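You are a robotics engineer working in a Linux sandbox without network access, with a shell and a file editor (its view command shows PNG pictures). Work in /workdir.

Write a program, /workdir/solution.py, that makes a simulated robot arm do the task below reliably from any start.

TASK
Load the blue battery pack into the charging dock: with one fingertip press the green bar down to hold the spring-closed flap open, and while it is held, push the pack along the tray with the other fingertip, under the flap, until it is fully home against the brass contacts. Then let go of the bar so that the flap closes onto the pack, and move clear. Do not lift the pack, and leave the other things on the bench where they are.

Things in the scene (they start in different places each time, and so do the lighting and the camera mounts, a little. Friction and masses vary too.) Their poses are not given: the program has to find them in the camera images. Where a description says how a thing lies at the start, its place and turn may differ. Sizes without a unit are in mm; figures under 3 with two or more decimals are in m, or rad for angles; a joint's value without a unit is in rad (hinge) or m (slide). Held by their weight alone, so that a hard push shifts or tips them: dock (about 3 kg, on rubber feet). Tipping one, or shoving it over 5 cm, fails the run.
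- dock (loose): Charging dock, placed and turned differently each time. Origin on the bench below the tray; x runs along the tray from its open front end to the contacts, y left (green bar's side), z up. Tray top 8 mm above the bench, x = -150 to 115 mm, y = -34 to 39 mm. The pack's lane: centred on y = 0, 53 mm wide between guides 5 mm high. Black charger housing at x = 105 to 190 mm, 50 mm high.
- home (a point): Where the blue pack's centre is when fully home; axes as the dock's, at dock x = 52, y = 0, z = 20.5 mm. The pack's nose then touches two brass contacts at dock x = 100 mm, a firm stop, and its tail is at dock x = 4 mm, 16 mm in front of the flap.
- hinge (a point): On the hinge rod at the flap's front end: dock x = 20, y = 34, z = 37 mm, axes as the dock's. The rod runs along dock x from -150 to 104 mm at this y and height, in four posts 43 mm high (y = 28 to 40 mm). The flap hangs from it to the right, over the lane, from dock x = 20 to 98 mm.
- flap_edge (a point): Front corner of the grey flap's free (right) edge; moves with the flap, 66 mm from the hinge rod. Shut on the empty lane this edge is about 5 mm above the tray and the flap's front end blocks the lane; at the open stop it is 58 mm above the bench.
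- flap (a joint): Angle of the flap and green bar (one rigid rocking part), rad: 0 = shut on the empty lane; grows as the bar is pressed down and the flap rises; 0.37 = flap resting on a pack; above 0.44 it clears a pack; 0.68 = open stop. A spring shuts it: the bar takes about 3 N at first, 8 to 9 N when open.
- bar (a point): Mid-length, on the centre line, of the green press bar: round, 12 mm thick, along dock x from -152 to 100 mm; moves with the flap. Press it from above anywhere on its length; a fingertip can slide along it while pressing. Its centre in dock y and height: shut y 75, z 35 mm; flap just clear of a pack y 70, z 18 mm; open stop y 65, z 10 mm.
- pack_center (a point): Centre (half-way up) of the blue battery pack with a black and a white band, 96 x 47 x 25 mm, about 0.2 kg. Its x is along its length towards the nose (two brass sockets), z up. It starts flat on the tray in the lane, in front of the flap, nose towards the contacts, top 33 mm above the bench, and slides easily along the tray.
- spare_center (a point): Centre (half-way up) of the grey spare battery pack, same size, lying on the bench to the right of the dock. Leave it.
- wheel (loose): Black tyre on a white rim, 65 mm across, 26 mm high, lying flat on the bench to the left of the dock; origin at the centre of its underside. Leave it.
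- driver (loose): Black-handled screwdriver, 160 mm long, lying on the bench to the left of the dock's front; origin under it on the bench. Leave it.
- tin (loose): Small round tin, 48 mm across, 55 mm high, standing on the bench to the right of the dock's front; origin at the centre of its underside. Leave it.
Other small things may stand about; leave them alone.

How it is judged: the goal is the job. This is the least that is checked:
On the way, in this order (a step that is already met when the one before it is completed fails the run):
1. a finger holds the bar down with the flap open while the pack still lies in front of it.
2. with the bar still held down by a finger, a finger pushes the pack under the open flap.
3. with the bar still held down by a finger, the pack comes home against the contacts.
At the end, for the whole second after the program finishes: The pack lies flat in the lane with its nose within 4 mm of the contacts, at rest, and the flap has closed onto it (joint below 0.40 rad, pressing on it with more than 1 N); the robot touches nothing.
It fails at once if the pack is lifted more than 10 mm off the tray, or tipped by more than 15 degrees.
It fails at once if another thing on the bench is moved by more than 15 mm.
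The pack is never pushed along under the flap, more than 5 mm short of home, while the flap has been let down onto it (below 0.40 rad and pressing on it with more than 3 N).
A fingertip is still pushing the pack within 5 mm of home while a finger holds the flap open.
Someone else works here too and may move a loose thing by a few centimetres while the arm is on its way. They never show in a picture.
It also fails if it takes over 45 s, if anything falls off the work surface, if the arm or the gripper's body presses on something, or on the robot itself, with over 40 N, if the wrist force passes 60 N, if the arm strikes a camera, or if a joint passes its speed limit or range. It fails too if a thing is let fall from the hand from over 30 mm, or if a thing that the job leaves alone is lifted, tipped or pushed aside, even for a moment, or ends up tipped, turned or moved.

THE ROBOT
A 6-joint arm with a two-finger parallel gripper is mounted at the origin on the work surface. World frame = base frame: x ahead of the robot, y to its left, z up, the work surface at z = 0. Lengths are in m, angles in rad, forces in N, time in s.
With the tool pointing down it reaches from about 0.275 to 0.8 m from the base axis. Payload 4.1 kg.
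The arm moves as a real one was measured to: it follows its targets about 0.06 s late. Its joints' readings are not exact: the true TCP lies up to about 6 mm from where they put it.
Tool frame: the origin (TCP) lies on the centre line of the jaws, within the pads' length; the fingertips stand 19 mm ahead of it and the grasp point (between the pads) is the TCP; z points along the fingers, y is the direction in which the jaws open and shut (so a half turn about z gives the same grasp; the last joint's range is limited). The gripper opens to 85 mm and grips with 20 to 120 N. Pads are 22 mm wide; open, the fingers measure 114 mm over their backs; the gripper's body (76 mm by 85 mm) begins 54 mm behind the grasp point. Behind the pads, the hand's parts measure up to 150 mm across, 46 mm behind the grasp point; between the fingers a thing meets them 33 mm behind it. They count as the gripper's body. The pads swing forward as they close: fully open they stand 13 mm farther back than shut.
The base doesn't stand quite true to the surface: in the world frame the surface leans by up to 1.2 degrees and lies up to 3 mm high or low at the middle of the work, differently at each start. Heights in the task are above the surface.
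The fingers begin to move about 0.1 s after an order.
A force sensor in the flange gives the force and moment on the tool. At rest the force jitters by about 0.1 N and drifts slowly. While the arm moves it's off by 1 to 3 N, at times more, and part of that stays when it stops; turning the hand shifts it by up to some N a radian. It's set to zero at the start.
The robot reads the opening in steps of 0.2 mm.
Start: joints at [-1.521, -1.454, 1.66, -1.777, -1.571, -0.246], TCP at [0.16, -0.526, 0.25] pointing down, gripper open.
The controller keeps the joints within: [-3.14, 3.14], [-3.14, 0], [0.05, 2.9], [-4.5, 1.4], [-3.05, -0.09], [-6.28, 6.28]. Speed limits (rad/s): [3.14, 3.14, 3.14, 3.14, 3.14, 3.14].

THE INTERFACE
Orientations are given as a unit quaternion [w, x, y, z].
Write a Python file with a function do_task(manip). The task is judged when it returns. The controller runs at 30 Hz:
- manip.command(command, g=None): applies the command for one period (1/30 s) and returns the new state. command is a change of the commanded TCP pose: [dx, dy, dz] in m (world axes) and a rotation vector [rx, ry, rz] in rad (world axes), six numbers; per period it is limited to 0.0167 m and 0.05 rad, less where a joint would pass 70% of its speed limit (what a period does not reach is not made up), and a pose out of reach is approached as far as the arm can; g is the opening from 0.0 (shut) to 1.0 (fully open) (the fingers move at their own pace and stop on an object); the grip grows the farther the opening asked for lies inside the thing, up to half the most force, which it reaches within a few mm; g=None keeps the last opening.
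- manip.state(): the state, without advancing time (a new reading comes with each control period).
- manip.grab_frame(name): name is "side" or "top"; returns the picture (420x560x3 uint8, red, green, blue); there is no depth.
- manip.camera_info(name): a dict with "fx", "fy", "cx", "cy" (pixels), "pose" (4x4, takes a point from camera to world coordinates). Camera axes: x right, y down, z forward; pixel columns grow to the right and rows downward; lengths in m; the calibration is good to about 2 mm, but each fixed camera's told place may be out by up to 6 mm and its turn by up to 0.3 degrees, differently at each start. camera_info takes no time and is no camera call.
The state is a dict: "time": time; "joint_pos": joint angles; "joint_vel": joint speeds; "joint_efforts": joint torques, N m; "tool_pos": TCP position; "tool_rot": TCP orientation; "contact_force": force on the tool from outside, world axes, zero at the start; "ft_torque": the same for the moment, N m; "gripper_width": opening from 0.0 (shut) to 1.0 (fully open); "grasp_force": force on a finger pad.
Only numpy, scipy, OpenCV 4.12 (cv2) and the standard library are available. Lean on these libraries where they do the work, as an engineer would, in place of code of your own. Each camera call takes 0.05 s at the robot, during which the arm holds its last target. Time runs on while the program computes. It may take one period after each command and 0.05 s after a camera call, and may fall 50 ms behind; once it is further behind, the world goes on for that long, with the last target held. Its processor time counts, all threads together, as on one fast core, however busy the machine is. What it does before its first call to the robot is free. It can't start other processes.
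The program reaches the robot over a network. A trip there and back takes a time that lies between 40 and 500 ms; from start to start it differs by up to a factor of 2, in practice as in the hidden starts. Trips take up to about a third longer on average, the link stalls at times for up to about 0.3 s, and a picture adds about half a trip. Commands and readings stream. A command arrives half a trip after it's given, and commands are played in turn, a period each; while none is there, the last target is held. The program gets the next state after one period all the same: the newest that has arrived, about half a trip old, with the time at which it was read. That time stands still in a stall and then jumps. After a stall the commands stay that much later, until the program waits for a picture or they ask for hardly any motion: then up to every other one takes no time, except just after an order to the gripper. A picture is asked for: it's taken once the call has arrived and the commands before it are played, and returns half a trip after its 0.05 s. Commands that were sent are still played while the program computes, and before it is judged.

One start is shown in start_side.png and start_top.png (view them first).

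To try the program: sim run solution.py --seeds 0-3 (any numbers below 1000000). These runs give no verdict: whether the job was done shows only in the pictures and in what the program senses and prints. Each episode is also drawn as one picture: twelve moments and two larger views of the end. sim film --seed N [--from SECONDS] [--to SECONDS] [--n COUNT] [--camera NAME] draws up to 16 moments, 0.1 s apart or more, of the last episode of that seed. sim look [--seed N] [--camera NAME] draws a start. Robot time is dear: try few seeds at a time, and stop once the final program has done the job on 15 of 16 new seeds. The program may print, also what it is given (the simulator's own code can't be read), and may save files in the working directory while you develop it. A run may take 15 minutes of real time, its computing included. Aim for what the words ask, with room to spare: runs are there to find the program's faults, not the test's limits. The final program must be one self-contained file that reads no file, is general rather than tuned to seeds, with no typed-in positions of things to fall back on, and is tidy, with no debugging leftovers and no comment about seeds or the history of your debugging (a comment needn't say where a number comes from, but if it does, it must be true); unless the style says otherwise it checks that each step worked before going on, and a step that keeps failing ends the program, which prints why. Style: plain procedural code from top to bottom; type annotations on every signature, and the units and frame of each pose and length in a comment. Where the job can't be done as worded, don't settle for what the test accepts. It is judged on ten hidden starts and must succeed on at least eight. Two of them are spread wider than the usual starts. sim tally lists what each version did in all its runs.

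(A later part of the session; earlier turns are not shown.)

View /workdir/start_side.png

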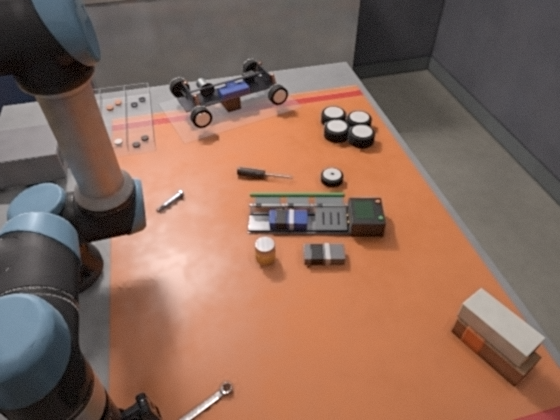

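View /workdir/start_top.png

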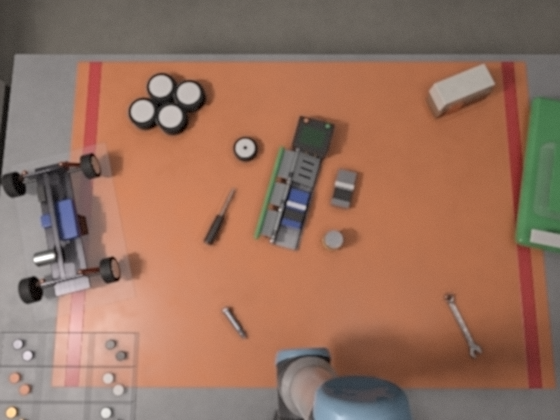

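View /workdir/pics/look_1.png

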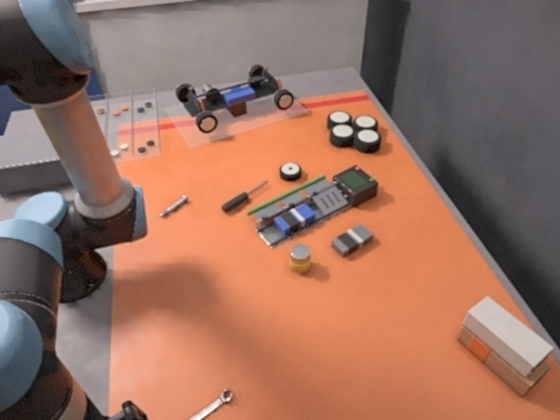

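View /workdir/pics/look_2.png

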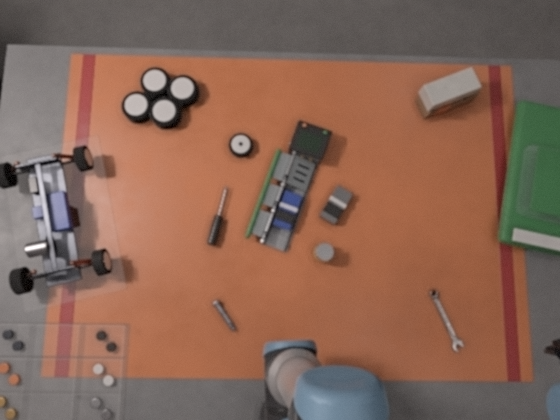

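```bash
cd /workdir; mkdir -p data; cat > grab.py <<'E'
import pickle, numpy as np, os
def do_task(m):
    d={}
    t0=m.state()['time']
    for c in ('top','side'):
        d[c]=m.grab_frame(c); d[c+'_i']=m.camera_info(c); print(c,m.state()['time'])
    d['s']=m.state()
    n=len([f for f in os.listdir('data') if f.startswith('g')])
    import zlib
    pickle.dump(d,open('data/g%08x.pkl'%zlib.crc32(d['top'].tobytes()),'wb'))
    np.set_printoptions(precision=4,suppress=True)
    print(d['top_i'],d['side_i'],d['s'])
E
time sim run grab.py --seeds 0-7; ls data pics
```

```text
seed 0: ran (1.52 s)
  peaks (forces smoothed over 0.04 s; joint_speed as a share of its limit): {'wrist_N': 0.02, 'joint_speed': 0.0}
  printed:
    top 0.0917
    side 0.2083
    {'fx': 458.3727578213867, 'fy': 458.3727578213867, 'cx': 279.95163734824513, 'cy': 210.13349568532917, 'pose': array([[-0.0073, -0.9874,  0.1579,  0.3345],
           [-0.9999,  0.0087,  0.008 ,  0.0223],
           [-0.0093, -0.1579, -0.9874,  1.1845],
           [ 0.    ,  0.    ,  0.    ,  1.    ]])} {'fx': 458.79840509485615, 'fy': 458.79840509485615, 'cx': 281.18180742199235, 'cy': 207.3446249261562, 'pose': array([[ 0.9784, -0.1393,  0.1524,  0.3425],
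           [-0.2065, -0.6698,  0.7133, -0.7785],
           [ 0.0027, -0.7294, -0.6841,  0.8346],
           [ 0.    ,  0.    ,  0.    ,  1.    ]])} {'time': 0.2083, 'joint_pos': array([-1.5211, -1.4535,  1.66  , -1.7773, -1.5708, -0.2461]), 'joint_vel': array([-0.0009,  0.0019, -0.002 ,  0.0012,  0.0007,  0.0029]), 'joint_efforts': array([ -0.1736, -27.5354, -22.7345,  -2.5361,   0.0051,   0.0065]), 'tool_pos': array([ 0.1603, -0.5261,  0.2503]), 'tool_rot': array([-0.    ,  0.8036, -0.5952,  0.    ]), 'contact_force': array([-0.0079,  0.0144,  0.0538]), 'ft_torque': array([0.0047, 0.0037, 0.0117]), 'grasp_force': 0.0, 'gripper_width': 1.0001405152224825}
seed 1: ran (1.58 s)
  peaks (forces smoothed over 0.04 s; joint_speed as a share of its limit): {'wrist_N': 0.03, 'joint_speed': 0.0}
  printed:
    top 0.1083
    side 0.25
    {'fx': 458.3727578213867, 'fy': 458.3727578213867, 'cx': 279.95163734824513, 'cy': 210.13349568532917, 'pose': array([[-0.02  , -0.9884,  0.1505,  0.3366],
           [-0.9998,  0.0201, -0.0004,  0.0474],
           [-0.0026, -0.1505, -0.9886,  1.2059],
           [ 0.    ,  0.    ,  0.    ,  1.    ]])} {'fx': 458.79840509485615, 'fy': 458.79840509485615, 'cx': 281.18180742199235, 'cy': 207.3446249261562, 'pose': array([[ 0.9725, -0.1874,  0.1386,  0.356 ],
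           [-0.2302, -0.6792,  0.6969, -0.7539],
           [-0.0365, -0.7096, -0.7036,  0.8588],
           [ 0.    ,  0.    ,  0.    ,  1.    ]])} {'time': 0.25, 'joint_pos': array([-1.5211, -1.4535,  1.66  , -1.7773, -1.5708, -0.2461]), 'joint_vel': array([-0.0008,  0.0002,  0.0041, -0.0018, -0.0003, -0.0007]), 'joint_efforts': array([  0.4797, -27.9848, -22.6629,  -2.5171,   0.0263,   0.0009]), 'tool_pos': array([ 0.1603, -0.5261,  0.2503]), 'tool_rot': array([-0.    ,  0.8036, -0.5952, -0.    ]), 'contact_force': array([-0.0544, -0.0062, -0.2714]), 'ft_torque': array([-0.0148, -0.018 , -0.0092]), 'grasp_force': 0.0, 'gripper_width': 1.0001405152224825}
seed 2: ran (1.55 s)
  peaks (forces smoothed over 0.04 s; joint_speed as a share of its limit): {'wrist_N': 0.02, 'joint_speed': 0.0}
  printed:
    top 0.1
    side 0.225
    {'fx': 458.3727578213867, 'fy': 458.3727578213867, 'cx': 279.95163734824513, 'cy': 210.13349568532917, 'pose': array([[ 0.0144, -0.9861,  0.1658,  0.3238],
           [-0.9998, -0.0164, -0.011 ,  0.0463],
           [ 0.0135, -0.1656, -0.9861,  1.2072],
           [ 0.    ,  0.    ,  0.    ,  1.    ]])} {'fx': 458.79840509485615, 'fy': 458.79840509485615, 'cx': 281.18180742199235, 'cy': 207.3446249261562, 'pose': array([[ 0.9741, -0.1524,  0.1674,  0.335 ],
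           [-0.2261, -0.6895,  0.6881, -0.763 ],
           [ 0.0105, -0.7081, -0.706 ,  0.8649],
           [ 0.    ,  0.    ,  0.    ,  1.    ]])} {'time': 0.225, 'joint_pos': array([-1.5211, -1.4535,  1.66  , -1.7773, -1.5708, -0.2461]), 'joint_vel': array([ 0.0003,  0.0008, -0.0019,  0.0008,  0.0004,  0.0018]), 'joint_efforts': array([ -0.3292, -27.4212, -22.7537,  -2.545 ,  -0.0056,  -0.0006]), 'tool_pos': array([ 0.1603, -0.5261,  0.2503]), 'tool_rot': array([ 0.    ,  0.8036, -0.5952,  0.    ]), 'contact_force': array([-0.1655,  0.0124, -0.0933]), 'ft_torque': array([-0.015 , -0.0081, -0.0157]), 'grasp_force': 0.0, 'gripper_width': 1.0001405152224825}
seed 3: ran (1.52 s)
  peaks (forces smoothed over 0.04 s; joint_speed as a share of its limit): {'wrist_N': 0.02, 'joint_speed': 0.0}
  printed:
    top 0.0917
    side 0.2083
    {'fx': 458.3727578213867, 'fy': 458.3727578213867, 'cx': 279.95163734824513, 'cy': 210.13349568532917, 'pose': array([[ 0.0234, -0.9881,  0.1519,  0.3171],
           [-0.9996, -0.0213,  0.0158,  0.0393],
           [-0.0124, -0.1522, -0.9883,  1.2033],
           [ 0.    ,  0.    ,  0.    ,  1.    ]])} {'fx': 458.79840509485615, 'fy': 458.79840509485615, 'cx': 281.18180742199235, 'cy': 207.3446249261562, 'pose': array([[ 0.975 , -0.1339,  0.1771,  0.3052],
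           [-0.2204, -0.6792,  0.7001, -0.7501],
           [ 0.0265, -0.7216, -0.6918,  0.8309],
           [ 0.    ,  0.    ,  0.    ,  1.    ]])} {'time': 0.2083, 'joint_pos': array([-1.5211, -1.4535,  1.66  , -1.7773, -1.5708, -0.2461]), 'joint_vel': array([-0.0028,  0.0017, -0.002 , -0.0011,  0.0001, -0.0007]), 'joint_efforts': array([ -0.6334, -27.7698, -22.6968,  -2.5228,  -0.0341,  -0.0053]), 'tool_pos': array([ 0.1603, -0.5261,  0.2503]), 'tool_rot': array([ 0.    ,  0.8036, -0.5952,  0.    ]), 'contact_force': array([-0.1229,  0.012 ,  0.1423]), 'ft_torque': array([-0.0034, -0.0138,  0.0055]), 'grasp_force': 0.0, 'gripper_width': 1.0001405152224825}
seed 4: ran (1.57 s)
  peaks (forces smoothed over 0.04 s; joint_speed as a share of its limit): {'wrist_N': 0.02, 'joint_speed': 0.0}
  printed:
    top 0.1083
    side 0.2417
    {'fx': 458.3727578213867, 'fy': 458.3727578213867, 'cx': 279.95163734824513, 'cy': 210.13349568532917, 'pose': array([[ 0.0117, -0.9875,  0.157 ,  0.3319],
           [-0.9999, -0.01  ,  0.012 ,  0.0373],
           [-0.0103, -0.1571, -0.9875,  1.2116],
           [ 0.    ,  0.    ,  0.    ,  1.    ]])} {'fx': 458.79840509485615, 'fy': 458.79840509485615, 'cx': 281.18180742199235, 'cy': 207.3446249261562, 'pose': array([[ 0.9871, -0.1206,  0.1056,  0.3677],
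           [-0.1599, -0.6946,  0.7014, -0.7789],
           [-0.0112, -0.7092, -0.7049,  0.8776],
           [ 0.    ,  0.    ,  0.    ,  1.    ]])} {'time': 0.2417, 'joint_pos': array([-1.5211, -1.4535,  1.66  , -1.7773, -1.5708, -0.2461]), 'joint_vel': array([ 0.0008, -0.0005, -0.0011,  0.0005,  0.0007,  0.002 ]), 'joint_efforts': array([  0.3965, -28.0902, -22.6496,  -2.5222,   0.0194,  -0.0033]), 'tool_pos': array([ 0.1603, -0.5261,  0.2503]), 'tool_rot': array([-0.    ,  0.8036, -0.5952, -0.    ]), 'contact_force': array([-0.0634,  0.0781,  0.0059]), 'ft_torque': array([ 0.0067, -0.0175,  0.0032]), 'grasp_force': 0.0, 'gripper_width': 1.0001405152224825}
seed 5: ran (1.52 s)
  peaks (forces smoothed over 0.04 s; joint_speed as a share of its limit): {'wrist_N': 0.03, 'joint_speed': 0.0}
  printed:
    top 0.0917
    side 0.2083
    {'fx': 458.3727578213867, 'fy': 458.3727578213867, 'cx': 279.95163734824513, 'cy': 210.13349568532917, 'pose': array([[-0.0161, -0.988 ,  0.1536,  0.327 ],
           [-0.9999,  0.016 , -0.0021,  0.0374],
           [-0.0004, -0.1536, -0.9881,  1.1933],
           [ 0.    ,  0.    ,  0.    ,  1.    ]])} {'fx': 458.79840509485615, 'fy': 458.79840509485615, 'cx': 281.18180742199235, 'cy': 207.3446249261562, 'pose': array([[ 0.971 , -0.1782,  0.1592,  0.3251],
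           [-0.2378, -0.6557,  0.7166, -0.7728],
           [-0.0233, -0.7337, -0.6791,  0.8462],
           [ 0.    ,  0.    ,  0.    ,  1.    ]])} {'time': 0.2083, 'joint_pos': array([-1.5211, -1.4535,  1.66  , -1.7773, -1.5708, -0.2461]), 'joint_vel': array([ 0.0034, -0.0011, -0.0039, -0.    ,  0.0015,  0.0042]), 'joint_efforts': array([ -0.2817, -27.2934, -22.7708,  -2.5482,  -0.0003,   0.    ]), 'tool_pos': array([ 0.1603, -0.5261,  0.2503]), 'tool_rot': array([ 0.    ,  0.8036, -0.5952,  0.    ]), 'contact_force': array([-0.1585, -0.0325,  0.1758]), 'ft_torque': array([0.0048, 0.0057, 0.0001]), 'grasp_force': 0.0, 'gripper_width': 1.0001405152224825}
seed 6: ran (1.52 s)
  peaks (forces smoothed over 0.04 s; joint_speed as a share of its limit): {'wrist_N': 0.02, 'joint_speed': 0.0}
  printed:
    top 0.0917
    side 0.2083
    {'fx': 458.3727578213867, 'fy': 458.3727578213867, 'cx': 279.95163734824513, 'cy': 210.13349568532917, 'pose': array([[ 0.0127, -0.9917,  0.1282,  0.3708],
           [-0.9999, -0.0125,  0.002 ,  0.0278],
           [-0.0003, -0.1282, -0.9917,  1.2009],
           [ 0.    ,  0.    ,  0.    ,  1.    ]])} {'fx': 458.79840509485615, 'fy': 458.79840509485615, 'cx': 281.18180742199235, 'cy': 207.3446249261562, 'pose': array([[ 0.9847, -0.1137,  0.1319,  0.3546],
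           [-0.1739, -0.6801,  0.7121, -0.7716],
           [ 0.0088, -0.7242, -0.6895,  0.8561],
           [ 0.    ,  0.    ,  0.    ,  1.    ]])} {'time': 0.2083, 'joint_pos': array([-1.5211, -1.4535,  1.66  , -1.7773, -1.5708, -0.2461]), 'joint_vel': array([ 0.0018,  0.0003,  0.0004, -0.0026,  0.0002, -0.0024]), 'joint_efforts': array([  0.3407, -27.8106, -22.7001,  -2.5273,   0.0258,  -0.0029]), 'tool_pos': array([ 0.1603, -0.5261,  0.2503]), 'tool_rot': array([ 0.    ,  0.8036, -0.5952,  0.    ]), 'contact_force': array([0.122 , 0.1105, 0.1738]), 'ft_torque': array([ 0.005 , -0.0042,  0.0073]), 'grasp_force': 0.0, 'gripper_width': 1.0001405152224825}
seed 7: ran (1.52 s)
  peaks (forces smoothed over 0.04 s; joint_speed as a share of its limit): {'wrist_N': 0.02, 'joint_speed': 0.0}
  printed:
    top 0.0917
    side 0.2083
    {'fx': 458.3727578213867, 'fy': 458.3727578213867, 'cx': 279.95163734824513, 'cy': 210.13349568532917, 'pose': array([[ 0.0297, -0.9832,  0.1799,  0.3023],
           [-0.9992, -0.0242,  0.0328,  0.0174],
           [-0.0279, -0.1807, -0.9831,  1.1863],
           [ 0.    ,  0.    ,  0.    ,  1.    ]])} {'fx': 458.79840509485615, 'fy': 458.79840509485615, 'cx': 281.18180742199235, 'cy': 207.3446249261562, 'pose': array([[ 0.9748, -0.1638,  0.1514,  0.3158],
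           [-0.2225, -0.6651,  0.7128, -0.7873],
           [-0.016 , -0.7286, -0.6848,  0.8477],
           [ 0.    ,  0.    ,  0.    ,  1.    ]])} {'time': 0.2083, 'joint_pos': array([-1.5211, -1.4535,  1.66  , -1.7773, -1.5708, -0.2461]), 'joint_vel': array([-0.    , -0.003 , -0.0003, -0.0003,  0.0008, -0.0017]), 'joint_efforts': array([ -0.5315, -27.3522, -22.7554,  -2.549 ,  -0.0165,   0.0034]), 'tool_pos': array([ 0.1603, -0.5261,  0.2503]), 'tool_rot': array([ 0.    ,  0.8036, -0.5952,  0.    ]), 'contact_force': array([-0.0661, -0.0489,  0.0401]), 'ft_torque': array([-0.0079,  0.0023, -0.0032]), 'grasp_force': 0.0, 'gripper_width': 1.0001405152224825}
8 run
data:
g4a4fc379.pkl
g6d43e8c6.pkl
g726fe294.pkl
g8c1d9e5d.pkl
g91b91023.pkl
gbba0c674.pkl
gc7e6ceb3.pkl
ge8a0caa9.pkl

pics:
look_1.png
look_2.png

real	0m6.057s
user	0m0.017s
sys	0m0.013s
```

```bash
cd /workdir; cat > mos.py <<'E'
import pickle,glob,cv2,numpy as np
rows=[]
for f in sorted(glob.glob('data/g*.pkl')):
    d=pickle.load(open(f,'rb'));r=[]
    for c in('top','side'):
        i=d[c+'_i'];T=np.linalg.inv(i['pose'])
        X,Y=np.meshgrid(np.arange(0.3,0.8,.00105),np.arange(0.2,-0.2,-.00105))
        P=np.stack([X,Y,X*0+.035],-1)@T[:3,:3].T+T[:3,3]
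        r.append(cv2.remap(d[c],(P[...,0]/P[...,2]*i['fx']+i['cx']).astype('f4'),(P[...,1]/P[...,2]*i['fy']+i['cy']).astype('f4'),cv2.INTER_CUBIC))
    rows.append(np.hstack(r))
cv2.imwrite('z1.png',np.vstack([np.hstack(rows[i:i+2]) for i in range(0,8,2)])[...,::-1])
E
python3 mos.py
```

View /workdir/z1.png

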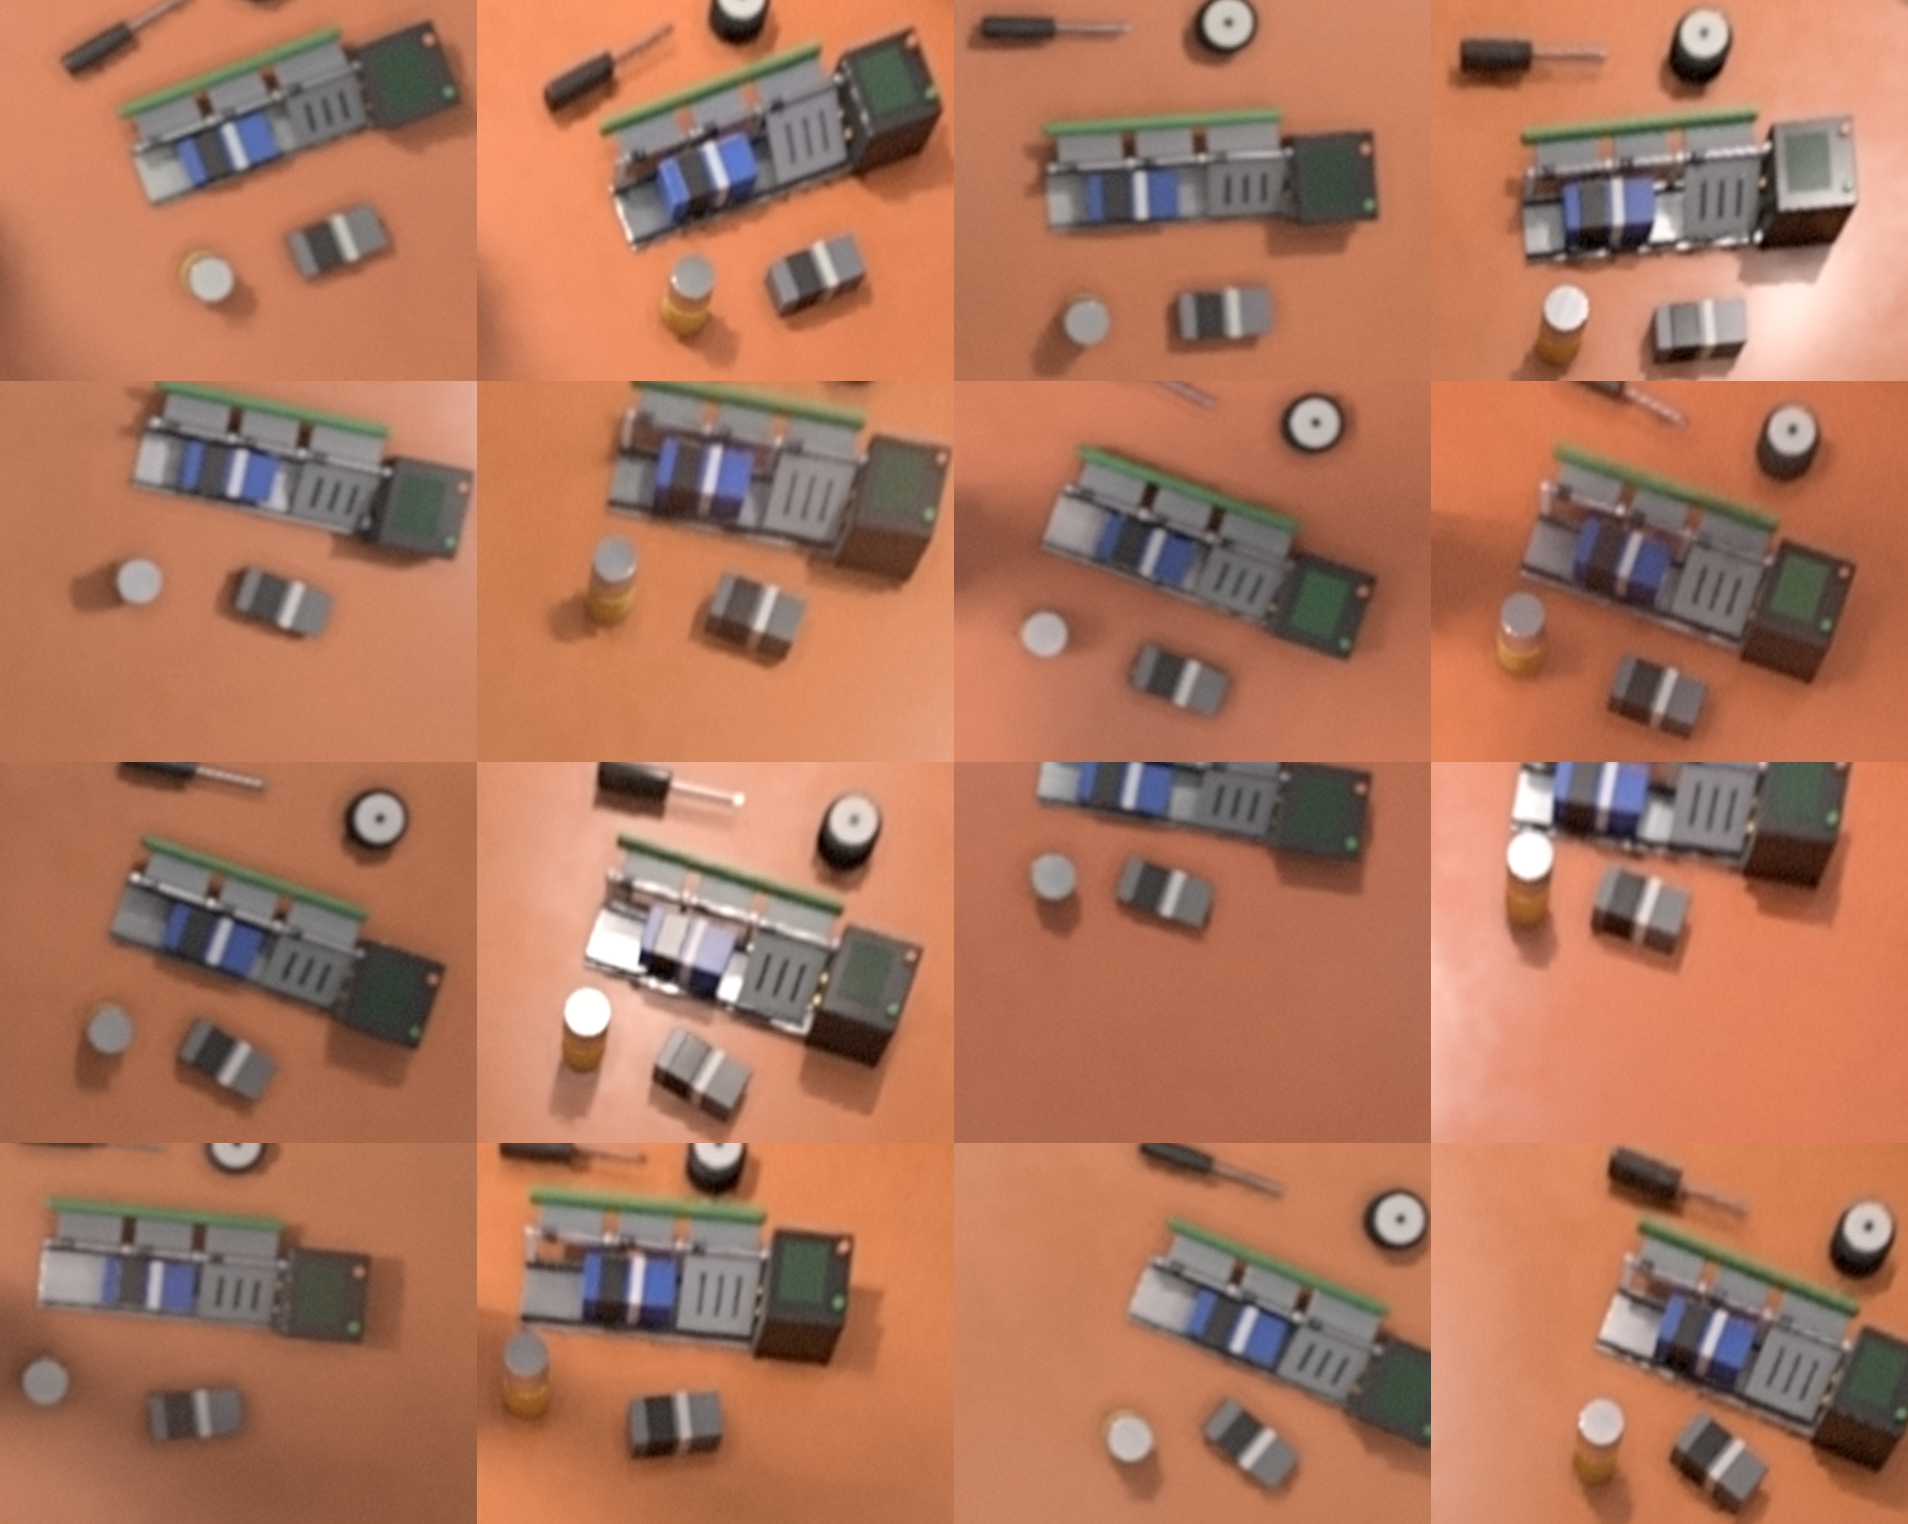

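```bash
cd /workdir; cat > vis.py <<'E'
import numpy as np, cv2
from scipy import ndimage
from scipy.spatial.transform import Rotation
def project(cam,p):
    q=(p-cam['pose'][:3,3])@cam['pose'][:3,:3]
    return np.stack([q[...,0]/q[...,2]*cam['fx']+cam['cx'],q[...,1]/q[...,2]*cam['fy']+cam['cy']],-1)
def backproject(cam,uv,z):
    r=np.stack([(uv[...,0]-cam['cx'])/cam['fx'],(uv[...,1]-cam['cy'])/cam['fy'],np.ones(uv.shape[:-1])],-1)@cam['pose'][:3,:3].T
    o=cam['pose'][:3,3]
    return o+r*((z-o[2])/r[...,2:])
def rot(yaw): return Rotation.from_euler('z',yaw).as_matrix()
def patch(img,cam,o,R,xs,ys,z):
    X,Y=np.meshgrid(xs,ys)
    uv=project(cam,np.stack([X,Y,np.full_like(X,z)],-1)@R.T+o).astype('f4')
    return cv2.remap(img,uv[...,0],uv[...,1],cv2.INTER_LINEAR).astype('f4')
def coarse(img,cam):
    f=img.astype('f4')
    m=(f[...,1]-np.maximum(f[...,0],f[...,2])>0.06*f[...,1]+2).astype('u1')
    n,lab,st,_=cv2.connectedComponentsWithStats(m)
    out=[]
    for k in range(1,n):
        if not 60<st[k,4]<1500: continue
        v,u=np.nonzero(lab==k)
        p=backproject(cam,np.stack([u,v],-1).astype(float),.035)[:,:2]
        c=p.mean(0);a=np.linalg.svd(p-c,full_matrices=False)[2]
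        s=(p-c)@a.T
        if np.ptp(s[:,0])>.2 and s[:,1].std()<.006: out.append((c,a[0]*np.sign(a[0,0]),np.ptp(s[:,0])))
    return out
def refine(img,cam,c,yaw):
    xs=np.arange(-.15,.1501,.001);ys=np.arange(-.02,.02001,.0005)
    c=np.r_[c,0]
    for it in range(3):
        R=rot(yaw);P=patch(img,cam,c,R,xs,ys,.035)
        bg=np.median(P[-8:].reshape(-1,3),0)
        w=np.cross(bg,np.ones(3));w/=w[1]
        g=P@w
        pk=np.median(g[:,50:-50].max(0))
        W=np.clip(g-.3*pk,0,None)
        ok=(W.max(0)>.3*pk)&(abs(xs)<.118)
        y=(W.T@ys)[ok]/W.sum(0)[ok]
        a,b=np.polyfit(xs[ok],y,1)
        pr=g[abs(ys)<.004].mean(0)
        on=np.nonzero(pr>.5*np.median(pr[50:-50]))[0]
        c=c+R@[(xs[on[0]]+xs[on[-1]])/2,b,0];yaw+=a
    return c[:2],yaw,xs[on[-1]]-xs[on[0]],np.std(y-a*xs[ok]-b),pk
if __name__=='__main__':
    import pickle,glob
    np.set_printoptions(precision=4,suppress=True)
    rows=[]
    for f in sorted(glob.glob('data/g*.pkl')):
        d=pickle.load(open(f,'rb'));r=[]
        for k in('top','side'):
            o=coarse(d[k],d[k+'_i']); assert len(o)==1
            c,yaw,L,res,pk=refine(d[k],d[k+'_i'],o[0][0],np.arctan2(o[0][1][1],o[0][1][0]))
            print(k,c,'%.2f %.3f %.2f %.0f'%(np.degrees(yaw),L,res*1e3,pk))
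            R=rot(yaw);o=np.r_[c,0]-R@[-.026,.075,0]
            P=patch(d[k],d[k+'_i'],o,R,np.arange(-.18,.22,.0005),np.arange(.1,-.07,-.0005),.033).astype('u1')
            for x in(-.15,-.1,-.05,0,.02,.1): cv2.line(P,(int((x+.18)*2000),0),(int((x+.18)*2000),340),(255,255,0),1)
            for y in(0,.0235,-.0235,.034):cv2.line(P,(0,int((.1-y)*2000)),(800,int((.1-y)*2000)),(255,255,0),1)
            r.append(P)
        rows.append(np.hstack(r))
    cv2.imwrite('z1.png',np.vstack(rows[:5])[...,::-1])
E
python3 vis.py
```

View /workdir/z1.png

```text
top [0.5397 0.1249] 20.54 0.246 0.06 33
Traceback (most recent call last):
  File "/workdir/vis.py", line 53, in <module>
    o=coarse(d[k],d[k+'_i']); assert len(o)==1
                                     ^^^^^^^^^
AssertionError
```

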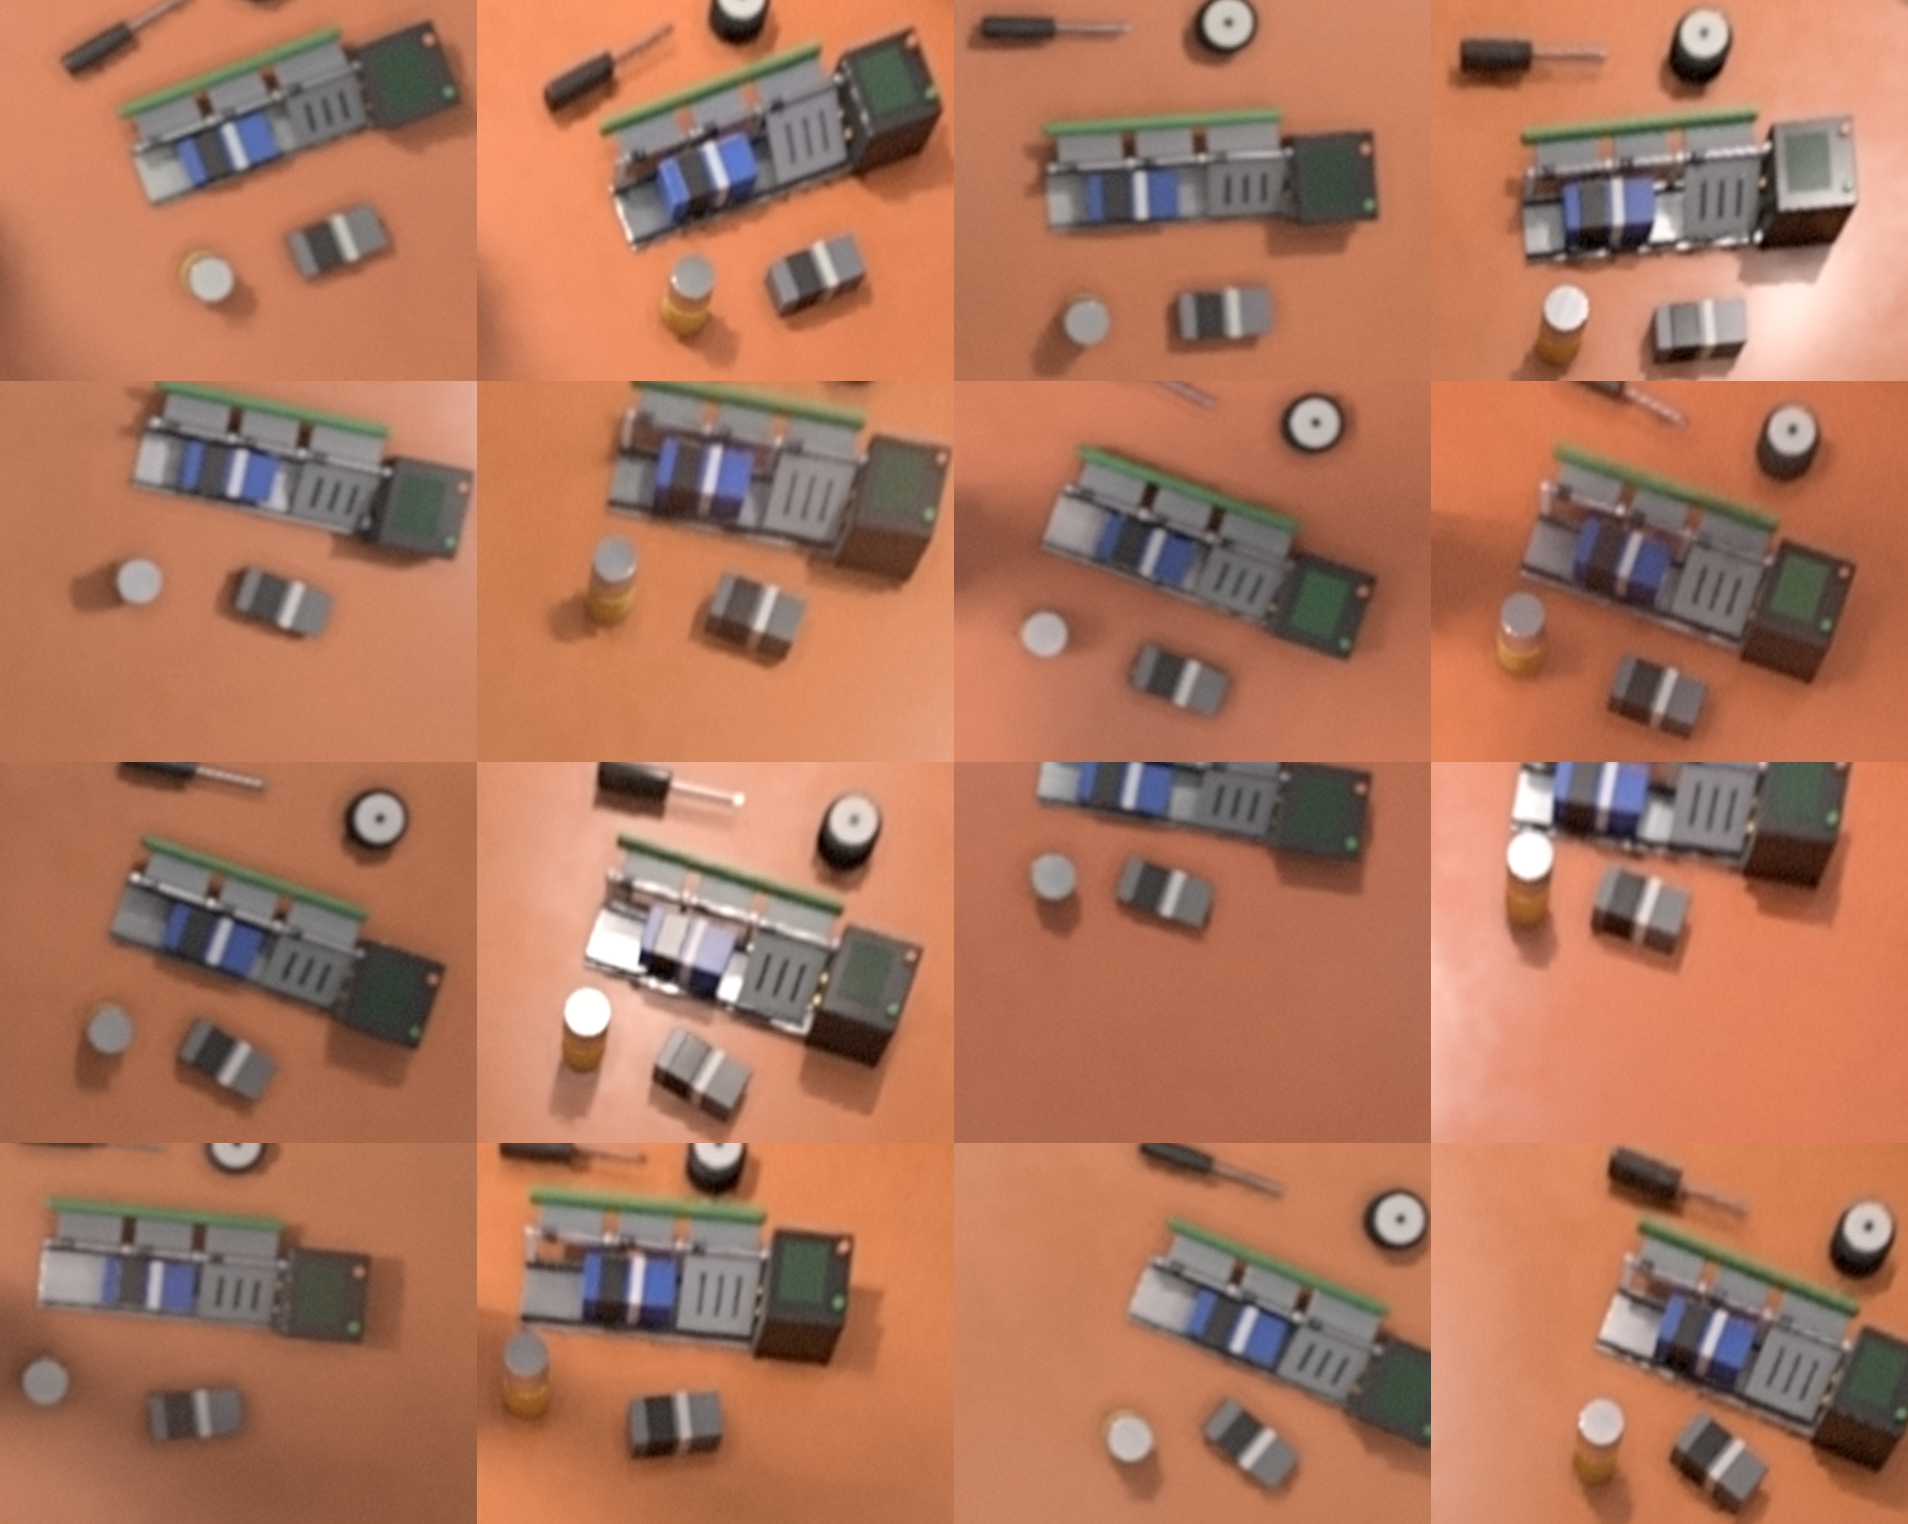

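```bash
cd /workdir; python3 - <<'E'
s=open('vis.py').read()
s=s.replace("m=(f[...,1]-np.maximum(f[...,0],f[...,2])>0.06*f[...,1]+2).astype('u1')","m=(f@np.float32([-.45,1,-.55])>12).astype('u1')")
open('vis.py','w').write(s)
E
python3 vis.py
```

View /workdir/z1.png

```text
top [0.5396 0.1249] 20.54 0.246 0.06 33
side [0.5439 0.1086] 20.44 0.244 0.19 29
top [0.5181 0.0725] 3.80 0.248 0.15 33
side [0.5174 0.0693] 5.63 0.246 0.16 28
top [0.5867 0.1725] -12.23 0.249 0.15 30
side [0.5852 0.1821] -10.99 0.246 0.24 23
top [0.5447 0.0874] -19.49 0.246 0.22 28
side [0.5453 0.0891] -18.86 0.246 0.32 23
top [0.5682 0.0788] -18.64 0.248 0.10 24
Traceback (most recent call last):
  File "/workdir/vis.py", line 53, in <module>
    o=coarse(d[k],d[k+'_i']); assert len(o)==1
                                     ^^^^^^^^^
AssertionError
```

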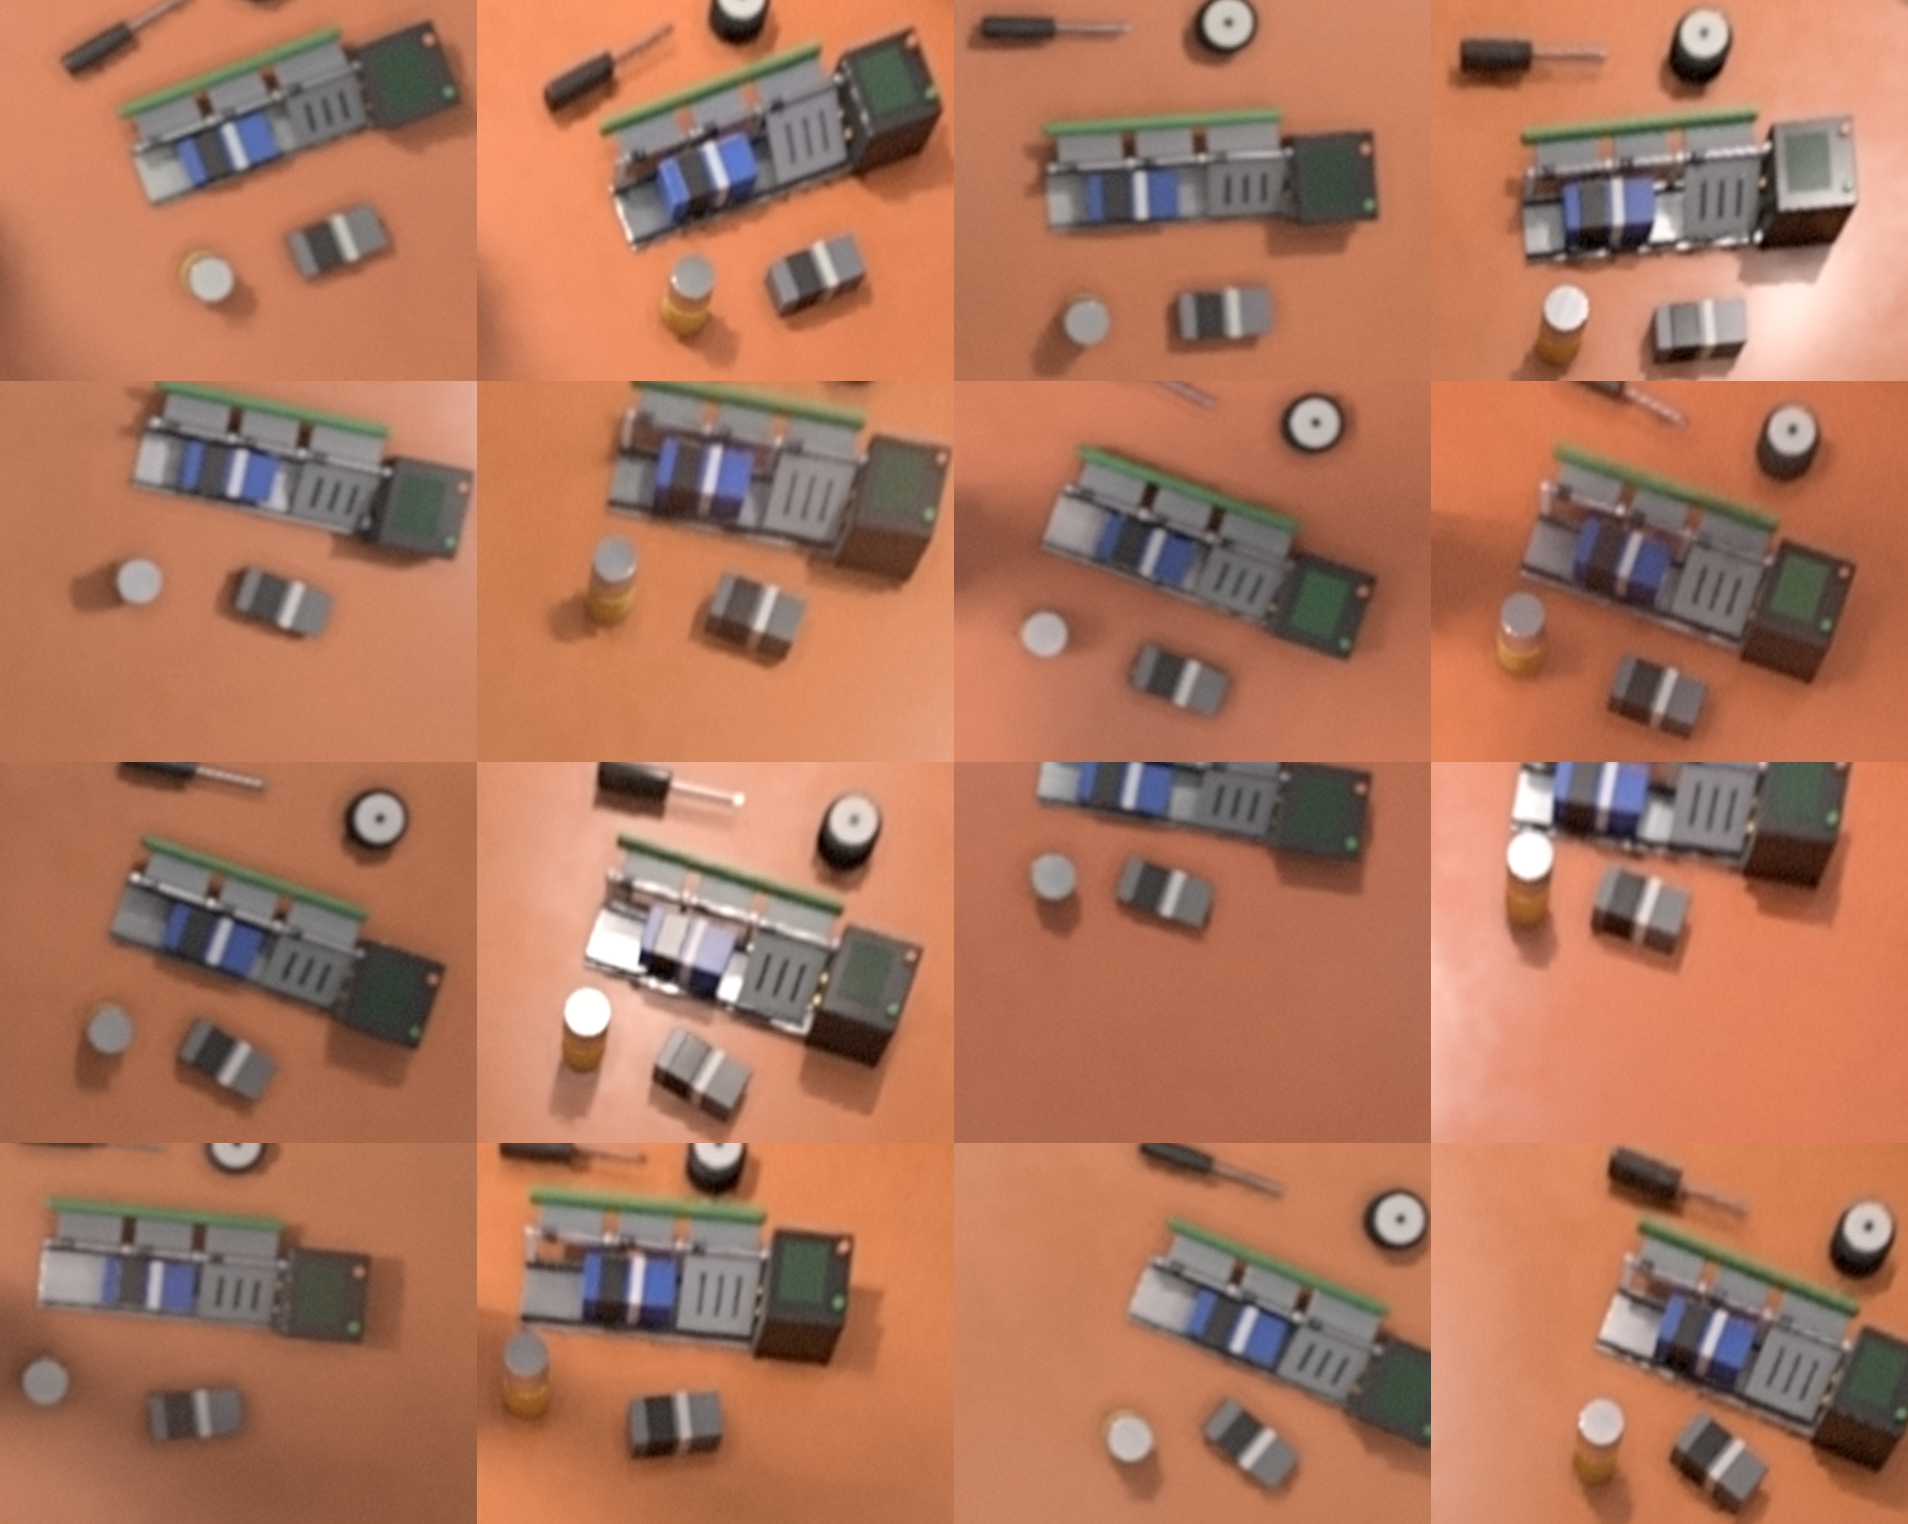

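```bash
cd /workdir; python3 - <<'E'
import pickle,glob,cv2,numpy as np
r=[]
for f in sorted(glob.glob('data/g*.pkl')):
    d=pickle.load(open(f,'rb'))
    for k in ('top','side'):
        g=d[k].astype('f4')@np.float32([-.4,1,-.6])
        r.append(np.clip(g*4+80,0,255).astype('u1')[60:300,170:430])
cv2.imwrite('z1.png',cv2.resize(np.vstack([np.hstack(r[i:i+4]) for i in range(0,16,4)]),None,fx=1.5,fy=1.5))
E
```

View /workdir/z1.png

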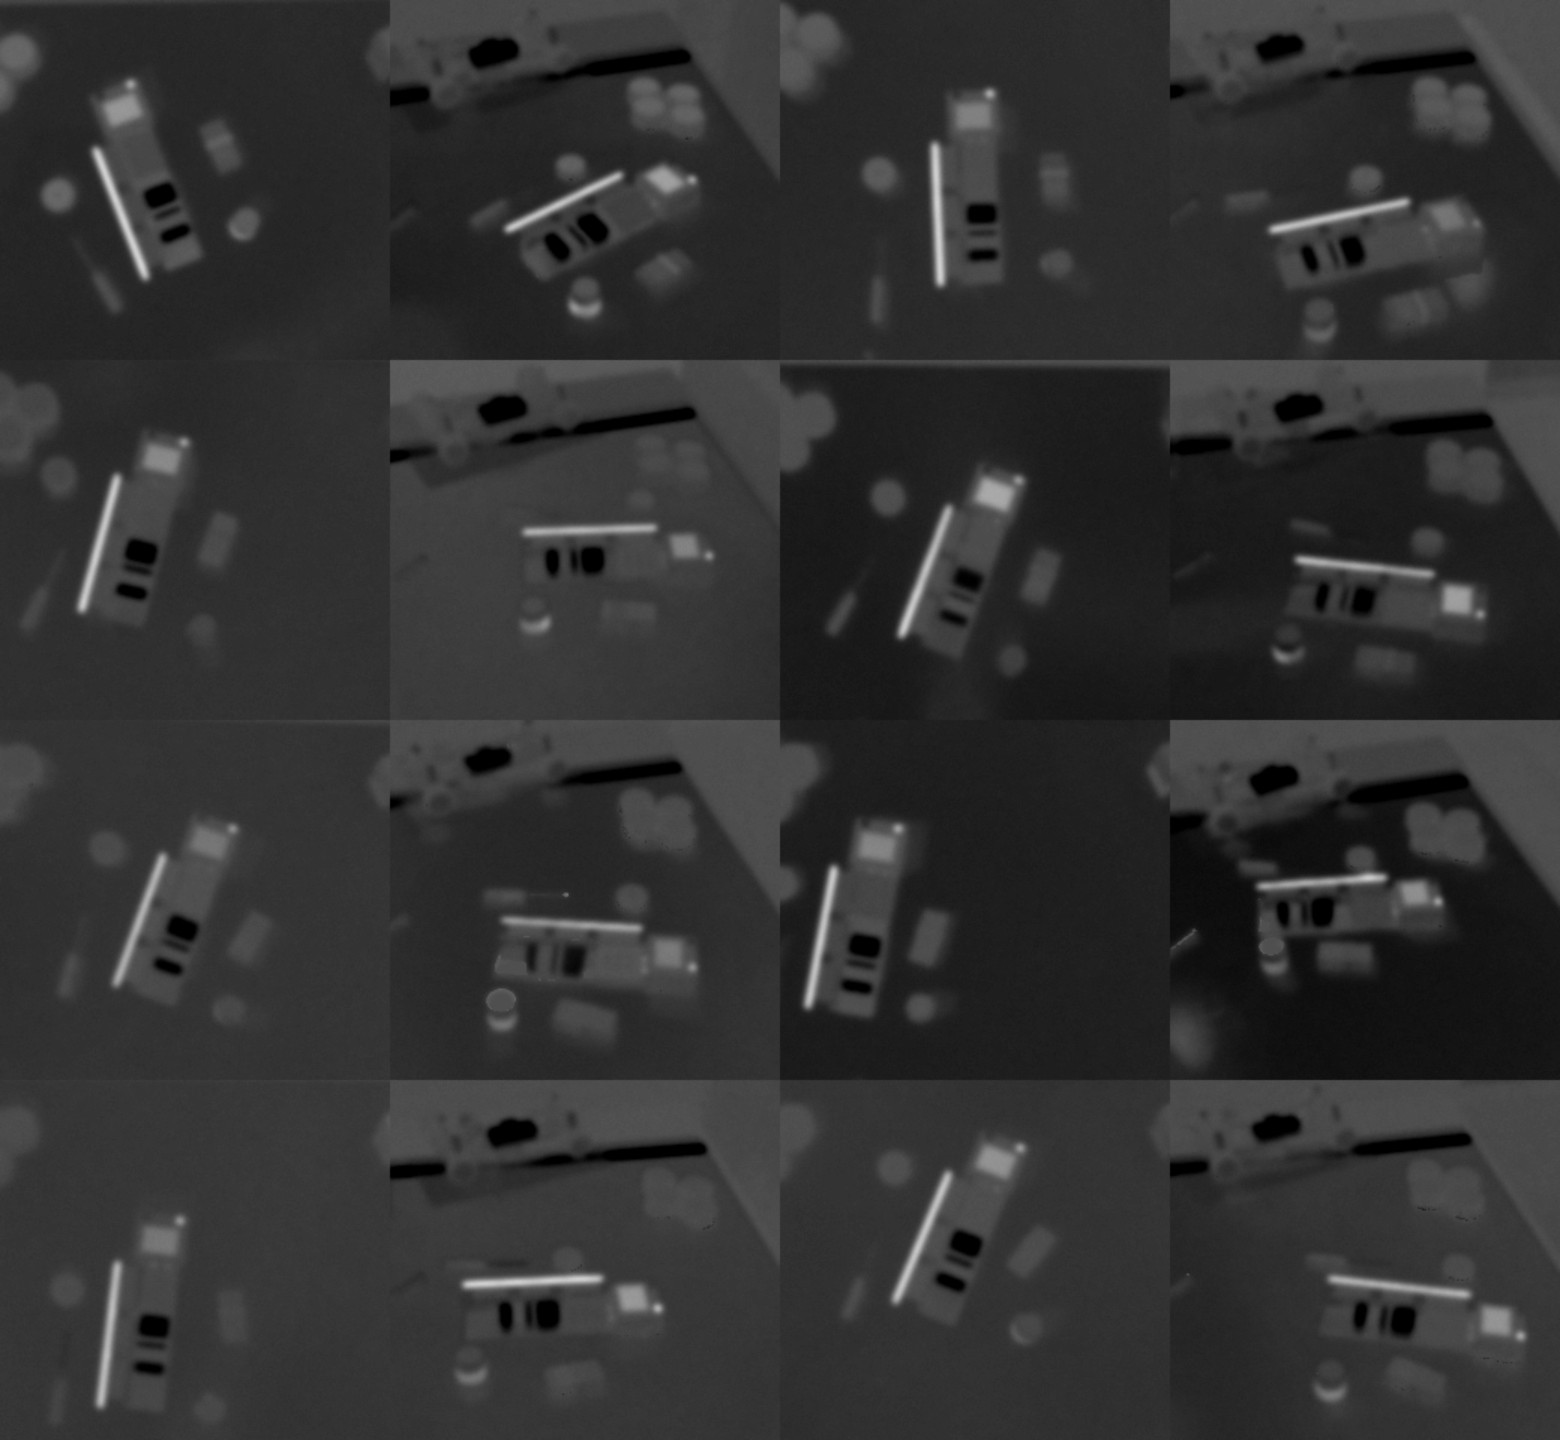

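```bash
cd /workdir; sed -i 's/\[-.45,1,-.55\]/[-.4,1,-.6]/; s/; assert len(o)==1/; print([x[2] for x in o]); o.sort(key=lambda x:abs(x[2]-.25))/' vis.py; python3 vis.py && echo ok
```

```text
[np.float64(0.24350160374462587)]
top [0.5398 0.125 ] 20.55 0.246 0.06 33
[np.float64(0.24179788592448473)]
side [0.5439 0.1086] 20.44 0.244 0.19 29
[np.float64(0.24451690356939615)]
top [0.5185 0.0726] 3.80 0.248 0.14 33
[np.float64(0.2439260175701852)]
side [0.5179 0.0693] 5.63 0.246 0.17 28
[np.float64(0.2464583253222395)]
top [0.587  0.1724] -12.23 0.248 0.15 31
[np.float64(0.2448930026264879)]
side [0.5854 0.1821] -10.99 0.246 0.24 23
[np.float64(0.23980495697200568)]
top [0.545  0.0873] -19.49 0.246 0.22 27
[np.float64(0.23718209375869315)]
side [0.5453 0.0891] -18.85 0.246 0.32 23
[np.float64(0.24344532897394855)]
top [0.5685 0.0787] -18.64 0.248 0.10 24
[np.float64(0.23191040313220154)]
side [0.5664 0.0825] -17.35 0.244 0.32 19
[np.float64(0.24281403106891442)]
top [0.5281 0.2476] -9.97 0.248 0.07 30
[np.float64(0.23689769245185033)]
side [0.5277 0.2553] -8.36 0.244 0.59 22
[np.float64(0.24495741288177628)]
top [0.4725 0.1261] -5.56 0.248 0.15 27
[]
Traceback (most recent call last):
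  File "/workdir/vis.py", line 54, in <module>
    c,yaw,L,res,pk=refine(d[k],d[k+'_i'],o[0][0],np.arctan2(o[0][1][1],o[0][1][0]))
                                         ~^^^
IndexError: list index out of range
```

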